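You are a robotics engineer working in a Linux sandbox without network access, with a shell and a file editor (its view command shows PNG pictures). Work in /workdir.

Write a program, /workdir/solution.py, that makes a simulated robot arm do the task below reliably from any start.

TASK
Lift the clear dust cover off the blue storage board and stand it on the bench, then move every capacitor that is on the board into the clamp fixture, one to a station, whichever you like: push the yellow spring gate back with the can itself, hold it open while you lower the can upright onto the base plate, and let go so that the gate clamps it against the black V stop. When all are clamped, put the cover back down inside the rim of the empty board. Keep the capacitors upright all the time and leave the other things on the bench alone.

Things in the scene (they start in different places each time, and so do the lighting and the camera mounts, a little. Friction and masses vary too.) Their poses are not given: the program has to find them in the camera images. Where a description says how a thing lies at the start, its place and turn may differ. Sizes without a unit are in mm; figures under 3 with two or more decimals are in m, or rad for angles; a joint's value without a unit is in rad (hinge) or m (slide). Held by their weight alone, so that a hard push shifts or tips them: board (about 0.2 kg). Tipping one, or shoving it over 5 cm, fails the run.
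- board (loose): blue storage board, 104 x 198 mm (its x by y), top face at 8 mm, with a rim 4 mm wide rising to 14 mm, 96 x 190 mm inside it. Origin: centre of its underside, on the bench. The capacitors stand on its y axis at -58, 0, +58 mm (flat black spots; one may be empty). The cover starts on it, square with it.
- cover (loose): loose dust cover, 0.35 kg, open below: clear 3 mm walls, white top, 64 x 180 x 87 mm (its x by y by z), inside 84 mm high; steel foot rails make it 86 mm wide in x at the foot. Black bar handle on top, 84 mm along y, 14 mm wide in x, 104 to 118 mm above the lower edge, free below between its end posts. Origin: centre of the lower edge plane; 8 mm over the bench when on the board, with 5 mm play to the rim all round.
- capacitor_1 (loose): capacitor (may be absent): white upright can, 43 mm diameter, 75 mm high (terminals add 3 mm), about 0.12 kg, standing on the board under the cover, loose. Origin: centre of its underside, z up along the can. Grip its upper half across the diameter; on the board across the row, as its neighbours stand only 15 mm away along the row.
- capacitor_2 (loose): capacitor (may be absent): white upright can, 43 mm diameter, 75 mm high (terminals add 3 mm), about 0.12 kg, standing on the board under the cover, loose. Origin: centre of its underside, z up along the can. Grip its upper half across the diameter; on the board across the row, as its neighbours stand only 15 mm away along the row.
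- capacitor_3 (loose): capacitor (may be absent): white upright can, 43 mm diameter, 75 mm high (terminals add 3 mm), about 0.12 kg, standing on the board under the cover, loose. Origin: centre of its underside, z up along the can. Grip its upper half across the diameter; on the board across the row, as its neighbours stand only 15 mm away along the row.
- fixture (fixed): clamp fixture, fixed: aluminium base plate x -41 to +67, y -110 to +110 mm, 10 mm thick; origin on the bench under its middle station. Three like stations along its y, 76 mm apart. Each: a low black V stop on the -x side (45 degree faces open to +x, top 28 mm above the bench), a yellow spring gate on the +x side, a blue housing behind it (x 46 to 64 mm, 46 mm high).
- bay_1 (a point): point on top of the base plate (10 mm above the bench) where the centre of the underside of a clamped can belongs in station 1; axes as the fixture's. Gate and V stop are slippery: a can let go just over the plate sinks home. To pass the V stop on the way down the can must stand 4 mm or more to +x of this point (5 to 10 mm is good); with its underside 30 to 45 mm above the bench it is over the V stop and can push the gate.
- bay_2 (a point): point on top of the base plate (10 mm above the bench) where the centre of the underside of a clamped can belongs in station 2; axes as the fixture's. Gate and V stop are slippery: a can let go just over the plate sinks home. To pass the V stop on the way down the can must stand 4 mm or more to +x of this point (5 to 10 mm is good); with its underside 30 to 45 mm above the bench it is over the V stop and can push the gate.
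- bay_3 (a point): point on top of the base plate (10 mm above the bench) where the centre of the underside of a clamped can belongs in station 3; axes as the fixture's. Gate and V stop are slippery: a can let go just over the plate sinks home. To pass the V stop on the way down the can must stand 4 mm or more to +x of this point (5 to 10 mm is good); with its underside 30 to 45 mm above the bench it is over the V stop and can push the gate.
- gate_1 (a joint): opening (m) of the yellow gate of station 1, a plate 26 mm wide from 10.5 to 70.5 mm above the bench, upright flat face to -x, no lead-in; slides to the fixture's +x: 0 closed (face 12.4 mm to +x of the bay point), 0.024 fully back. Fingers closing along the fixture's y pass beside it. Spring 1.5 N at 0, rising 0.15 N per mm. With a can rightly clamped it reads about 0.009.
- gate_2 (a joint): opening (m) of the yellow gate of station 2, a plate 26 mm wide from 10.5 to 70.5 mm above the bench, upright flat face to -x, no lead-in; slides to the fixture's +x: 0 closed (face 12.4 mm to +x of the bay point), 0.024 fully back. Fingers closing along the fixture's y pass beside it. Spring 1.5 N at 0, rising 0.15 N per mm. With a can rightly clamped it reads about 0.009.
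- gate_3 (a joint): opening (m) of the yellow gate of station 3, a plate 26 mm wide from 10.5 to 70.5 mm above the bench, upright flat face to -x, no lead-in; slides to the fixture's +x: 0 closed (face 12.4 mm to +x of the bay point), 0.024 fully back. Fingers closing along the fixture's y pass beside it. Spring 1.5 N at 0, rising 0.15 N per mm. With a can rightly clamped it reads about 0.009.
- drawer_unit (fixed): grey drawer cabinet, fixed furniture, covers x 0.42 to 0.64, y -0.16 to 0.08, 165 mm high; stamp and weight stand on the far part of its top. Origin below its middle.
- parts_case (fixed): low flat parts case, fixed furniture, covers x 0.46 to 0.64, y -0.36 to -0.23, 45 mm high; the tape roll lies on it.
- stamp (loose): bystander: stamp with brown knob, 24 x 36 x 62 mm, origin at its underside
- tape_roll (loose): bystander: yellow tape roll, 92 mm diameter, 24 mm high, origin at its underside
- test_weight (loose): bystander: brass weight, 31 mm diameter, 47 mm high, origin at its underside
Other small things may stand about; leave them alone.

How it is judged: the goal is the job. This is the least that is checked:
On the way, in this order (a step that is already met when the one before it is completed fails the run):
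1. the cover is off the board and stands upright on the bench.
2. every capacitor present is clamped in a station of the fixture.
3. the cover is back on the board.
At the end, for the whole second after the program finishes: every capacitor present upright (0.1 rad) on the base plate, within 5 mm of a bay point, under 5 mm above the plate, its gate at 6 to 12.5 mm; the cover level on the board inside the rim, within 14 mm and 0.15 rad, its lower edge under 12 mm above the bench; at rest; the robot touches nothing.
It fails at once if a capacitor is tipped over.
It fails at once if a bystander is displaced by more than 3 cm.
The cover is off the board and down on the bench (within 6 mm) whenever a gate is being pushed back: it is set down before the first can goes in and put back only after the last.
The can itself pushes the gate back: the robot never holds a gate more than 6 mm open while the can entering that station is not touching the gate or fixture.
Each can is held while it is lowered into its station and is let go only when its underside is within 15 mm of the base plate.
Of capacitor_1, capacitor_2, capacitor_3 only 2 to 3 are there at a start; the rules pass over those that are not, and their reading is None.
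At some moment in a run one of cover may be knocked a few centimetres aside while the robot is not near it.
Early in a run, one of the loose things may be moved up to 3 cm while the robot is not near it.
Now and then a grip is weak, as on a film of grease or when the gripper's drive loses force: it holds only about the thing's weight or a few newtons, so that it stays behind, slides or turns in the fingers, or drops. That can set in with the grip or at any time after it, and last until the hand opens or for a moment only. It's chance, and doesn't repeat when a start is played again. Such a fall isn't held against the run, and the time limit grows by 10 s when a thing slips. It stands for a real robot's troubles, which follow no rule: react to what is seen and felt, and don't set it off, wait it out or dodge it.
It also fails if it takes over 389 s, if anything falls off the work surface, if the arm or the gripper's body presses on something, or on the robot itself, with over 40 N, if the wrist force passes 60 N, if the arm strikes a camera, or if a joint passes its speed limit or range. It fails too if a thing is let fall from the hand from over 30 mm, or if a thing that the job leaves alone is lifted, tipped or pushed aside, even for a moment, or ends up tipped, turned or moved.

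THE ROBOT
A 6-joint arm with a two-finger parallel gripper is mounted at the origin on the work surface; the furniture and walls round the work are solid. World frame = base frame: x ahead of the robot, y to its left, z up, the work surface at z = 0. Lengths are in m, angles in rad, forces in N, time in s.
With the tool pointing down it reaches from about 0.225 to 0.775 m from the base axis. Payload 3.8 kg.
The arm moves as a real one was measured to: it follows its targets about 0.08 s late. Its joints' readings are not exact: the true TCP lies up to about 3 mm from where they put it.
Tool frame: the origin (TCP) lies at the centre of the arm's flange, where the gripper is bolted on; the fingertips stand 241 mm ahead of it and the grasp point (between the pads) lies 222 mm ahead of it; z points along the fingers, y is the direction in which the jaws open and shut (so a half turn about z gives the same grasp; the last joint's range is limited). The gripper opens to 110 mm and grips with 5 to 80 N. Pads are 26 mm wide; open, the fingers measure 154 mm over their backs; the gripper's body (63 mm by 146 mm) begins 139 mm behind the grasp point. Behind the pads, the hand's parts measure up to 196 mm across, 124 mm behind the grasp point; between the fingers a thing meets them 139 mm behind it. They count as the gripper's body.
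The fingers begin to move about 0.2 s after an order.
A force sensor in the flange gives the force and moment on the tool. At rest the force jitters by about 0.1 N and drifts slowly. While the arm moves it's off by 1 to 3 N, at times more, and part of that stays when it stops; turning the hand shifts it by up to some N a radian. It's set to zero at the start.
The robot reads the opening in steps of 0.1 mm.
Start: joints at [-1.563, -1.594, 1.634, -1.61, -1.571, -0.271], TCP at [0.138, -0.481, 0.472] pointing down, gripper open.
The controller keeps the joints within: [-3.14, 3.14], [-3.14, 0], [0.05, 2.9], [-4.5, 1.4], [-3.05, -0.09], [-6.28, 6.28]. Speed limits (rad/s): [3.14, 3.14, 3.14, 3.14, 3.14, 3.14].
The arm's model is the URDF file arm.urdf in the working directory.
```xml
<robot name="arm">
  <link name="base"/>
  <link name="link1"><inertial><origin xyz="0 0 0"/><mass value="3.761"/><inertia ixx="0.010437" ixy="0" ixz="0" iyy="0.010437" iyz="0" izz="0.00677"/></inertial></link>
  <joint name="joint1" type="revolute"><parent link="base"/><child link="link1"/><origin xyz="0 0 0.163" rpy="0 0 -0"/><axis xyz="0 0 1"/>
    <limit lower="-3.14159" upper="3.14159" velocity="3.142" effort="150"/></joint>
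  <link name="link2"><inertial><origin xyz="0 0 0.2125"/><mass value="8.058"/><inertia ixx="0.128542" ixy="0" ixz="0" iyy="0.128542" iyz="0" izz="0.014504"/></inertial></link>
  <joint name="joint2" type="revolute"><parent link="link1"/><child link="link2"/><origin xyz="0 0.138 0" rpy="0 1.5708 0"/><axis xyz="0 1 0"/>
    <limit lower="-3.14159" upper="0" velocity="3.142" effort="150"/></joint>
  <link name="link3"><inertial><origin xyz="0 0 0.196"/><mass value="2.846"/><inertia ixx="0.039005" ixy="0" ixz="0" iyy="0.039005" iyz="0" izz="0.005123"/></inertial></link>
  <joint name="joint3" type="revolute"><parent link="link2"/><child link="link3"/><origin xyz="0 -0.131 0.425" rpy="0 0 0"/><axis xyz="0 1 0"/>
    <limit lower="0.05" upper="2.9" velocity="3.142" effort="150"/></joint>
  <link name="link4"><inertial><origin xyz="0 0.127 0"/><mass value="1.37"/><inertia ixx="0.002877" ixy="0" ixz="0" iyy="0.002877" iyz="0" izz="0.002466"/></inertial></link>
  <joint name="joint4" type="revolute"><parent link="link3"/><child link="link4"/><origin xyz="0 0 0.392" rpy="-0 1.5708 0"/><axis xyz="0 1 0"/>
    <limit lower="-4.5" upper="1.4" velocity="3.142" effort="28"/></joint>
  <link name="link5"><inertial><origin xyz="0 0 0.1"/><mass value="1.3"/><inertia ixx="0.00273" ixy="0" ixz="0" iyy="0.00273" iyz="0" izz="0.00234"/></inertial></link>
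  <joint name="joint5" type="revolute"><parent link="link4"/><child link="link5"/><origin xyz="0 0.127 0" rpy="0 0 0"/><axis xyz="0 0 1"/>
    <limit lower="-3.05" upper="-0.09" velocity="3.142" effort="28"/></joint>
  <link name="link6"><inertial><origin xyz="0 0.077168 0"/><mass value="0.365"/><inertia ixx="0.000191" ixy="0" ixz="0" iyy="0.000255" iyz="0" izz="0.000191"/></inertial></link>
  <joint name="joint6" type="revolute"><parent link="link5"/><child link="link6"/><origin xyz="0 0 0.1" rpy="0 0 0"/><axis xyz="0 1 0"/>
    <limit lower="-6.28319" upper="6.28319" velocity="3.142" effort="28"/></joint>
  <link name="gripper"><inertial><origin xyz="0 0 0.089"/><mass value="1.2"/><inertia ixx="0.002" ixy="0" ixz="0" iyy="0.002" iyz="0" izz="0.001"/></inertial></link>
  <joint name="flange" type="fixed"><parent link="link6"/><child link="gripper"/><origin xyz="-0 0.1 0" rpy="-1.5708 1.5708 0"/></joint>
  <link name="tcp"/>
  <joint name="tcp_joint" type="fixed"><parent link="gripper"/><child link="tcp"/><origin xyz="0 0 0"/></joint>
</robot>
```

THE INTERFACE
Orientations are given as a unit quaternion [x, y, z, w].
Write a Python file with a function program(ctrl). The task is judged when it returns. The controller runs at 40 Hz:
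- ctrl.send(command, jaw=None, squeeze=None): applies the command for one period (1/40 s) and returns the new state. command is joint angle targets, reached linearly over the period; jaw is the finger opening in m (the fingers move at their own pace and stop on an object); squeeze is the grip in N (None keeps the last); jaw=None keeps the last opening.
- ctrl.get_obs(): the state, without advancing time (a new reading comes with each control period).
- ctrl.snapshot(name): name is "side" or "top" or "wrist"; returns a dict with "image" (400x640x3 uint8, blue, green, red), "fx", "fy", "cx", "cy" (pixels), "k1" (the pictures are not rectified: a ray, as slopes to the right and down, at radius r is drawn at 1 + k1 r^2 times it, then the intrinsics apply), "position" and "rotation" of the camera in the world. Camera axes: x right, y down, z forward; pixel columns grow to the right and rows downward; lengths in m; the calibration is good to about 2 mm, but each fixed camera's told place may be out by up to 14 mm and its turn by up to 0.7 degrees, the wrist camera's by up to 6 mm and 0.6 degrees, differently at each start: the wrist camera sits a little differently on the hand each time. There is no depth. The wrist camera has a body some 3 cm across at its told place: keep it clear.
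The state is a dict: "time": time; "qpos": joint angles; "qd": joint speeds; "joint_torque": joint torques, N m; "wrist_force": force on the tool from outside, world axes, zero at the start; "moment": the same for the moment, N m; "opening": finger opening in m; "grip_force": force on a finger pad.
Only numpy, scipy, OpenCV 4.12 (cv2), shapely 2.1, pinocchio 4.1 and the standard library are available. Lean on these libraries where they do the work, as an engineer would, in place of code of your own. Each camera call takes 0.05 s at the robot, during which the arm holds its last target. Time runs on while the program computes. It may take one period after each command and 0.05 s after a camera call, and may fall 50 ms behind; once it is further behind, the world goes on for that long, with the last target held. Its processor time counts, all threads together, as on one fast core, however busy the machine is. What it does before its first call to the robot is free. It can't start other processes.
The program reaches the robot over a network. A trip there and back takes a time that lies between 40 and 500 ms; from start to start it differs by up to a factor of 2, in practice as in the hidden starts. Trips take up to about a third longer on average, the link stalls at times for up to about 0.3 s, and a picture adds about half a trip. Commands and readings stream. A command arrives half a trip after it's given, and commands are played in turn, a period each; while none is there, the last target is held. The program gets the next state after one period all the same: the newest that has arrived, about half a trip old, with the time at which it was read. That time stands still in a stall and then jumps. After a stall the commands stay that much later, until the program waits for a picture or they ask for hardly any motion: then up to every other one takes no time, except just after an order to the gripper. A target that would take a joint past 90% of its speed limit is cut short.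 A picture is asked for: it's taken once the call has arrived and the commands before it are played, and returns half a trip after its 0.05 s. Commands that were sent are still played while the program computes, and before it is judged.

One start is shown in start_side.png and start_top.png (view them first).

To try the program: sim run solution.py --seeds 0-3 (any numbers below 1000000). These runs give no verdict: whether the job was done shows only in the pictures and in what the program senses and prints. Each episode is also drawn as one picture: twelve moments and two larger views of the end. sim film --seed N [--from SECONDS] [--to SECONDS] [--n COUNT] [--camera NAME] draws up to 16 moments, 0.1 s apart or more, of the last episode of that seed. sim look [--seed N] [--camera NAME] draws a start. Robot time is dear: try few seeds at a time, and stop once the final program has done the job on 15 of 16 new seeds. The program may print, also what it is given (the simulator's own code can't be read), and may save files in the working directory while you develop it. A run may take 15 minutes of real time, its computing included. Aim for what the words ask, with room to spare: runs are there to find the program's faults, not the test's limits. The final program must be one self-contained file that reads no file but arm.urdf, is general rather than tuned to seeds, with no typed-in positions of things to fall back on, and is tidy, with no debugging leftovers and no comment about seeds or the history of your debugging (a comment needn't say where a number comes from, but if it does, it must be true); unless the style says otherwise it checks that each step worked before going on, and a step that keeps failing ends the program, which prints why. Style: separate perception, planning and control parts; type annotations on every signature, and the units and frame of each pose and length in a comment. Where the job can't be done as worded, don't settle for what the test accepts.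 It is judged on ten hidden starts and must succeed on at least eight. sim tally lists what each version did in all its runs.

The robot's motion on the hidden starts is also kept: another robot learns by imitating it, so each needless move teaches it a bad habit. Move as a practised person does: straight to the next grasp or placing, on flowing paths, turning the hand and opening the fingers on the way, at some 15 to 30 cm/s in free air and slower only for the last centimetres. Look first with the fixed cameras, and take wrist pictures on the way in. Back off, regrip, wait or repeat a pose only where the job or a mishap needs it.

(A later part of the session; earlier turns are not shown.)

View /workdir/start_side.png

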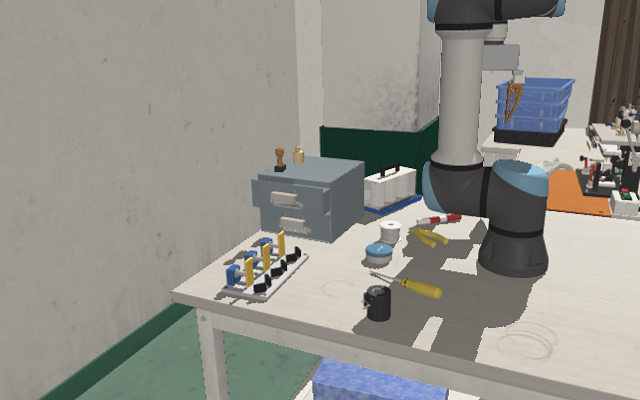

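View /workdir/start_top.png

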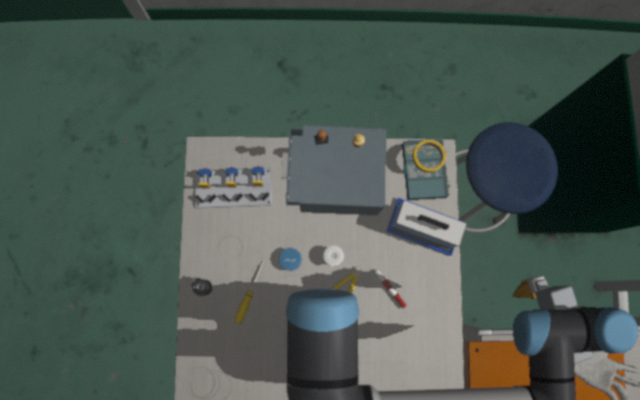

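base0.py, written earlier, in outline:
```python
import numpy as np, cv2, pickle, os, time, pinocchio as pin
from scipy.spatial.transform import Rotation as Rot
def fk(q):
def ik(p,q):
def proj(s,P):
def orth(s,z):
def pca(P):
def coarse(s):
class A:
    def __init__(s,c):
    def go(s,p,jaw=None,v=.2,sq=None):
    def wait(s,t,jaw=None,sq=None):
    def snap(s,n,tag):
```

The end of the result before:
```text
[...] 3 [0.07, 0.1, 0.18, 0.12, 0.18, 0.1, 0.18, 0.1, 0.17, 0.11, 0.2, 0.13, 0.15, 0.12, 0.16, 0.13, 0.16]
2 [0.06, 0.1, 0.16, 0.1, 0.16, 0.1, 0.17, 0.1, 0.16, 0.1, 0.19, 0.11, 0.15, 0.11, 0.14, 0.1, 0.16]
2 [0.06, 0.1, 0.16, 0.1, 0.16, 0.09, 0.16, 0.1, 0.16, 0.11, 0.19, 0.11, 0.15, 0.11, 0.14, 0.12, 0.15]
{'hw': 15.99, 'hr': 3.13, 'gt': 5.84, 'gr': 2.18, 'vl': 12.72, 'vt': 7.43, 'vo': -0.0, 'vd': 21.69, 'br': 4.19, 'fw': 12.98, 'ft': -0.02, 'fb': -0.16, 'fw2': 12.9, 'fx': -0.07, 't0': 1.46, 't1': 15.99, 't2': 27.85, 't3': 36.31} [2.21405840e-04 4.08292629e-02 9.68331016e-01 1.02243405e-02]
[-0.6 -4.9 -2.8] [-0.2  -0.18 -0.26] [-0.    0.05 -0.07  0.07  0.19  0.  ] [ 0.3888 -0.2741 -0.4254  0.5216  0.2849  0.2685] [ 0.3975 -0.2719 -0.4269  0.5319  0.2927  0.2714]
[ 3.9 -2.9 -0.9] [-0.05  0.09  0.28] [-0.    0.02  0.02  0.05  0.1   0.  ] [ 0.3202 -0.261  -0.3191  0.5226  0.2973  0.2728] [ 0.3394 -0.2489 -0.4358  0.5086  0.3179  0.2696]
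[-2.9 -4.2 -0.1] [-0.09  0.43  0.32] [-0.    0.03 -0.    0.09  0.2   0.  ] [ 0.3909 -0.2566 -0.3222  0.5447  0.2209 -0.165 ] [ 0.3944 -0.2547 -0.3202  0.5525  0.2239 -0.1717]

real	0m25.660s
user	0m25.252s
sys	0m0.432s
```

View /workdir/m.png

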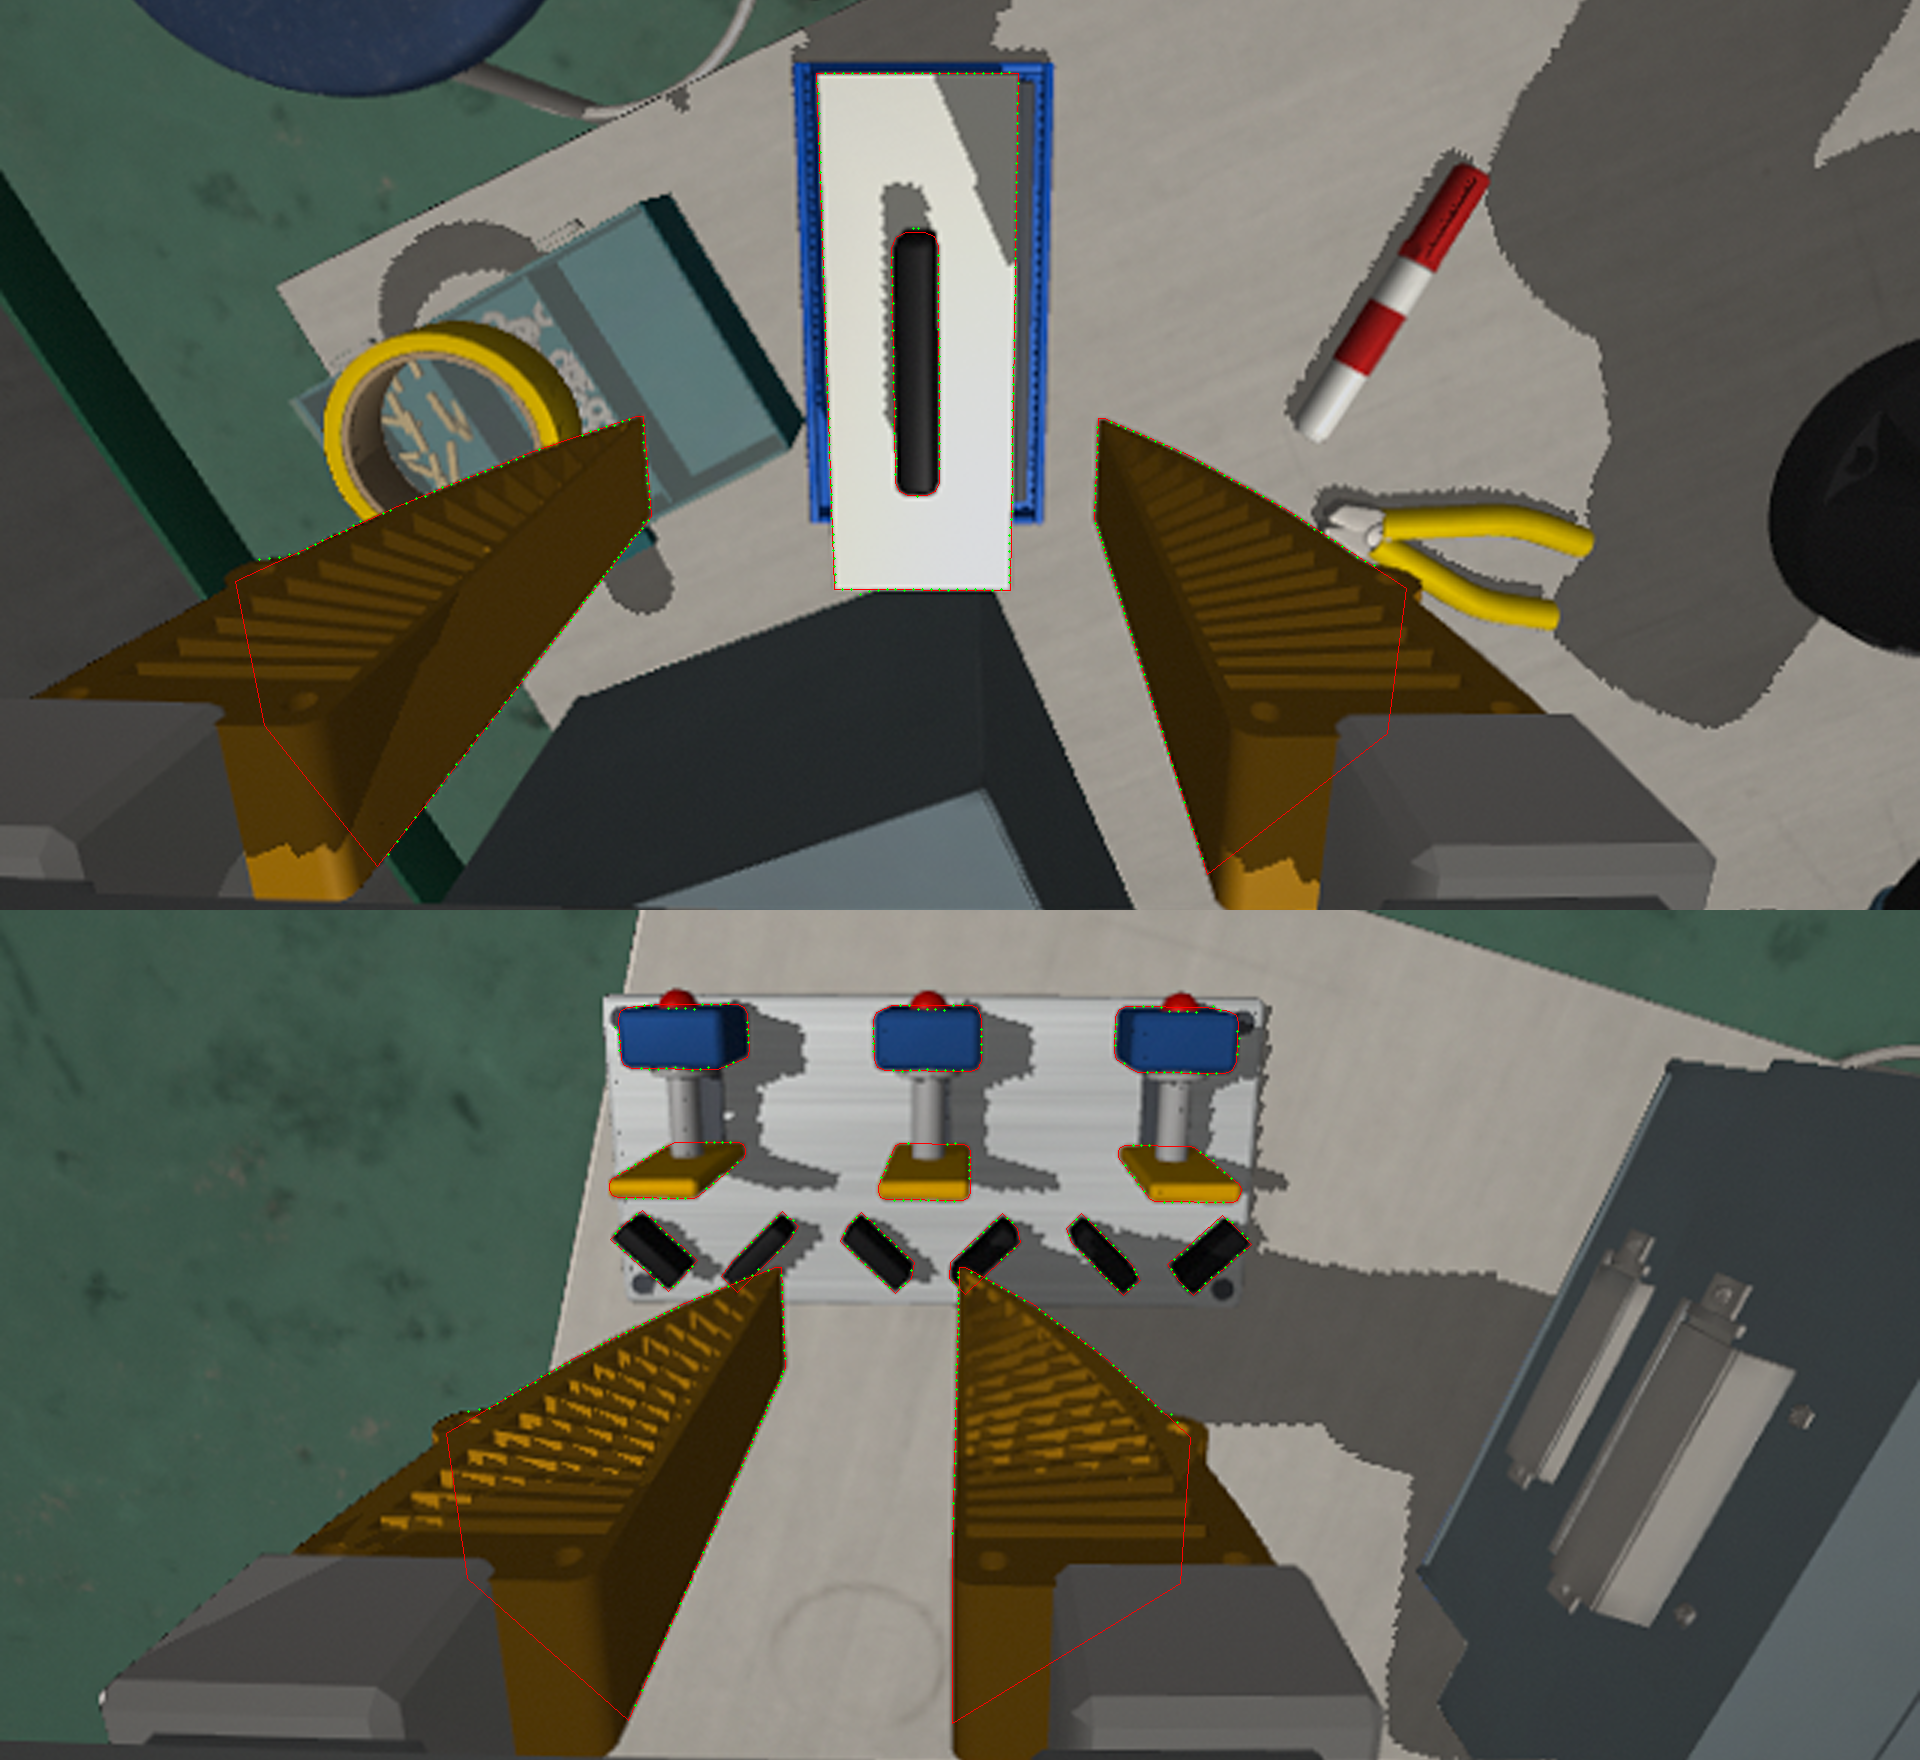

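```bash
cd /workdir; cat > cap2.py <<'E'
exec(open('/workdir/base0.py').read())
TR={241716:([.3909,-.2566,-.3222],[.5447,.2209,-.165]),231598:([.3202,-.261,-.3191],[.5226,.2973,.2728]),224883:([.3888,-.2741,-.4254],[.5216,.2849,.2685])}
def L(p,x,y,z,dy): 
    c,s=np.cos(p[2]),np.sin(p[2]); return [p[0]+c*x-s*y,p[1]+s*x+c*y,z,p[2]+dy]
def program(ctrl):
    a=A(ctrl); top=a.snap('top','top'); c,f=TR[int(top['position'][0]*1e6)]; h=np.pi/2
    def F(t): print(t,a.o['time'],a.o['wrist_force'].round(1),a.o['moment'].round(2),a.o['opening'],a.o['grip_force'])
    a.go(L(c,0,0,.2,h),.06); a.snap('wrist','cover')
    a.go(L(c,0,0,.117,h)); a.wait(.4); F('pre'); a.wait(1.2,0,30); F('grip')
    a.go(L(c,0,0,.24,h)); a.wait(.4); F('up')
    a.go([.04,-.285,.24,.2]); a.go([.04,-.285,.15,.2]); a.snap('wrist','held');F('hov'); a.go([.04,-.285,.110,.2],v=.08); a.wait(.5);F('down'); a.wait(.6,.06); a.snap('wrist','parked');F('rel')
    a.go([.04,-.285,.2,.2]); a.snap('wrist','parkedhi')
    for y,st in ((0,.076),(.058,0)):
        a.go(L(c,0,y,.2,h),.066); a.go(L(c,0,y,.14,h)); a.snap('wrist','board')
        a.go(L(c,0,y,.065,h)); a.wait(.4); F('pre'); a.wait(1.2,0,25); F('grip')
        a.go(L(c,0,y,.17,h)); F('up')
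        a.go([.33,-.15,.17,1.6]); a.go([.33,.15,.17,2.8]); a.go(L(f,-.08,st,.16,np.pi)); a.go(L(f,-.035,st,.135,np.pi)); a.snap('wrist','ins')
        a.go(L(f,-.016,st,.094,np.pi)); a.wait(.4);F('front'); a.go(L(f,.008,st,.094,np.pi)); a.wait(.4); F('push'); a.go(L(f,.007,st,.070,np.pi),v=.05); a.wait(.4); F('low'); a.snap('wrist','low')
        a.wait(.5,.054); a.snap('wrist','rel'); F('rel')
        a.go(L(f,.007,st,.2,np.pi)); a.snap('wrist','after'); a.go([.33,.1,.2,2.5])
    a.snap('top','end'); a.snap('side','end')
    a.save('c2')
E
sim run cap2.py --seeds 2
```

```text
seed 2: ran (72.31 s)
  peaks (forces smoothed over 0.04 s; joint_speed as a share of its limit): {'wrist_N': 4.33, 'joint_speed': 0.28}
  printed:
    pre 5.275 [-0.7 -0.9  0.5] [ 0.01 -0.01 -0.01] 0.059955 0.0
    grip 6.475 [-0.9 -0.6 -0.3] [-0.   -0.01 -0.02] 0.01176 30.00195490778424
    up 8.275 [-0.6 -0.9 -2.9] [-0.01 -0.02 -0.01] 0.01176 29.999800564401085
    hov 12.5083 [-1.2 -1.4 -2.6] [ 0.    0.01 -0.  ] 0.01176 30.000128539977595
    down 14.7833 [-1.5 -0.5 -2.4] [ 0.01 -0.   -0.01] 0.01176 30.00018381175323
    rel 15.375 [-1.5 -0.2  0.3] [ 0.01 -0.01 -0.03] 0.02877 0.0
    pre 23.7417 [-0.7 -0.5  0.5] [-0.01 -0.03 -0.02] 0.066045 0.0
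    grip 24.95 [-0.4 -0.6  0.6] [-0.01 -0.01 -0.01] 0.040215 24.999282151838997
    up 26.2167 [-0.9 -0.2 -1.3] [ 0.   -0.01 -0.01] 0.040215 24.999302385840565
    front 35.275 [-0.2  1.3 -1.2] [ 0.   -0.06 -0.  ] 0.040215 24.999239863827825
    push 36.3667 [-4.5  0.7 -0.7] [-0.36  1.25  0.02] 0.040215 24.99955206309096
    low 37.9667 [-3.9  0.6 -0.3] [-0.36  1.22  0.01] 0.040215 24.999461348197656
    rel 38.9667 [-4.2  0.3 -0.2] [-0.35  1.2  -0.  ] 0.040215 24.999626672070008
    pre 50.275 [-0.4 -0.5  0.2] [-0.01 -0.01 -0.  ] 0.066045 0.0
    grip 51.475 [-0.7 -0.3  1.1] [-0.01 -0.01 -0.01] 0.040215 24.999775292817503
    up 52.7417 [-1.3 -0.7 -1.4] [-0.01 -0.   -0.03] 0.040215 24.999569180072285
    front 61.1167 [-0.9  1.1 -1.1] [-0.01 -0.05  0.02] 0.040215 24.999485320877284
    push 62.2 [-4.4  0.9 -0.5] [-0.4   1.25  0.  ] 0.040215 24.99967162613757
    low 63.7917 [-4.   0.4 -0.2] [-0.35  1.19  0.  ] 0.040215 24.999711725249654
    rel 64.8 [-3.8  0.2 -0.4] [-0.35  1.19  0.01] 0.040215 24.999751417926745
    saved 224883
seed 2 drawn, picture: /workdir/pics/film_6_2.png
1 run
```

```bash
cd /workdir; python3 -c "
from base0 import *
S,L=pickle.load(open('d/c2_224883.pkl','rb'))
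print([s['tag'] for s in S])
I=[cv2.resize(s['image'][40:340,160:460],None,fx=1.6,fy=1.6,interpolation=cv2.INTER_CUBIC) for s in S[2:14]]
cv2.imwrite('m.png',np.vstack([np.hstack(I[i:i+4]) for i in (0,4,8)]))
z=lambda i:cv2.resize(S[i]['image'][100:300,200:400],None,fx=4.5,fy=4.5,interpolation=cv2.INTER_CUBIC)
cv2.imwrite('m2.png',np.vstack([np.hstack([z(5),z(6)]),np.hstack([z(12),z(14)])]))
t=np.array([o['time'] for q,o in L]); op=np.array([o['opening'] for q,o in L]); g=np.array([o['grip_force'] for q,o in L])
for a,b in ((5.2,6.6),(14.7,16.6),(23.7,25),(38.2,40.5)):
  k=np.where((t>a)&(t<b))[0][::2]; print([(round(float(t[i]),2),round(float(op[i]*1e3),1),round(float(g[i]))) for i in k])
"
```

View /workdir/m.png

View /workdir/m2.png

```text
['top', 'cover', 'held', 'parked', 'parkedhi', 'board', 'ins', 'low', 'rel', 'after', 'board', 'ins', 'low', 'rel', 'after', 'end', 'end']
[(5.22, 60.0, 0), (5.28, 60.0, 0), (5.33, 60.0, 0), (5.38, 60.0, 0), (5.42, 60.0, 0), (5.47, 60.0, 0), (5.53, 60.0, 0), (5.58, 60.0, 0), (5.62, 60.0, 0), (5.64, 60.0, 0), (5.69, 60.0, 0), (5.76, 60.0, 0), (5.81, 53.1, 0), (5.87, 34.0, 0), (5.92, 12.6, 12), (5.97, 11.8, 30), (6.02, 11.8, 30), (6.06, 11.8, 30), (6.09, 11.8, 30), (6.17, 11.8, 30), (6.21, 11.8, 30), (6.28, 11.8, 30), (6.3, 11.8, 30), (6.34, 11.8, 30), (6.42, 11.8, 30), (6.47, 11.8, 30), (6.53, 11.8, 30), (6.54, 11.8, 30), (6.58, 11.8, 30)]
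[(14.73, 11.8, 30), (14.78, 11.8, 30), (14.82, 11.8, 30), (14.87, 11.8, 30), (14.94, 11.8, 30), (14.97, 11.8, 30), (15.03, 11.8, 30), (15.09, 11.8, 30), (15.12, 11.8, 30), (15.17, 11.8, 30), (15.22, 11.8, 30), (15.26, 11.8, 30), (15.33, 16.6, 0), (15.38, 28.8, 0), (15.95, 60.0, 0), (15.97, 60.0, 0), (16.05, 60.0, 0), (16.09, 60.0, 0), (16.14, 60.0, 0), (16.18, 60.0, 0), (16.22, 60.0, 0), (16.28, 60.0, 0), (16.34, 60.0, 0), (16.39, 60.0, 0), (16.45, 60.0, 0), (16.5, 60.0, 0), (16.55, 60.0, 0), (16.59, 60.0, 0)]
[(23.72, 66.0, 0), (23.78, 66.0, 0), (23.82, 66.0, 0), (23.87, 66.0, 0), (23.93, 66.0, 0), (23.99, 66.0, 0), (24.02, 66.0, 0), (24.09, 66.0, 0), (24.14, 66.0, 0), (24.18, 66.0, 0), (24.23, 66.0, 0), (24.24, 66.0, 0), (24.34, 51.8, 0), (24.38, 40.2, 25), (24.44, 40.2, 25), (24.48, 40.2, 25), (24.52, 40.2, 25), (24.59, 40.2, 25), (24.64, 40.2, 25), (24.68, 40.2, 25), (24.73, 40.2, 25), (24.77, 40.2, 25), (24.82, 40.2, 25), (24.88, 40.2, 25), (24.93, 40.2, 25), (24.98, 40.2, 25)]
[(38.51, 40.2, 25), (38.56, 40.2, 25), (38.6, 40.2, 25), (38.65, 40.2, 25), (38.7, 40.2, 25), (38.74, 40.2, 25), (38.81, 40.2, 25), (38.85, 40.2, 25), (38.89, 40.2, 25), (38.93, 40.2, 25), (39.52, 54.0, 0), (39.59, 54.0, 0), (39.63, 54.0, 0), (39.68, 54.0, 0), (39.74, 54.0, 0), (39.79, 54.0, 0), (39.83, 54.0, 0), (39.88, 54.0, 0), (39.94, 54.0, 0), (39.99, 54.0, 0), (40.04, 54.0, 0), (40.09, 54.0, 0), (40.14, 54.0, 0), (40.17, 54.0, 0), (40.24, 54.0, 0), (40.28, 54.0, 0), (40.33, 54.0, 0), (40.38, 54.0, 0), (40.42, 54.0, 0), (40.49, 54.0, 0)]
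```

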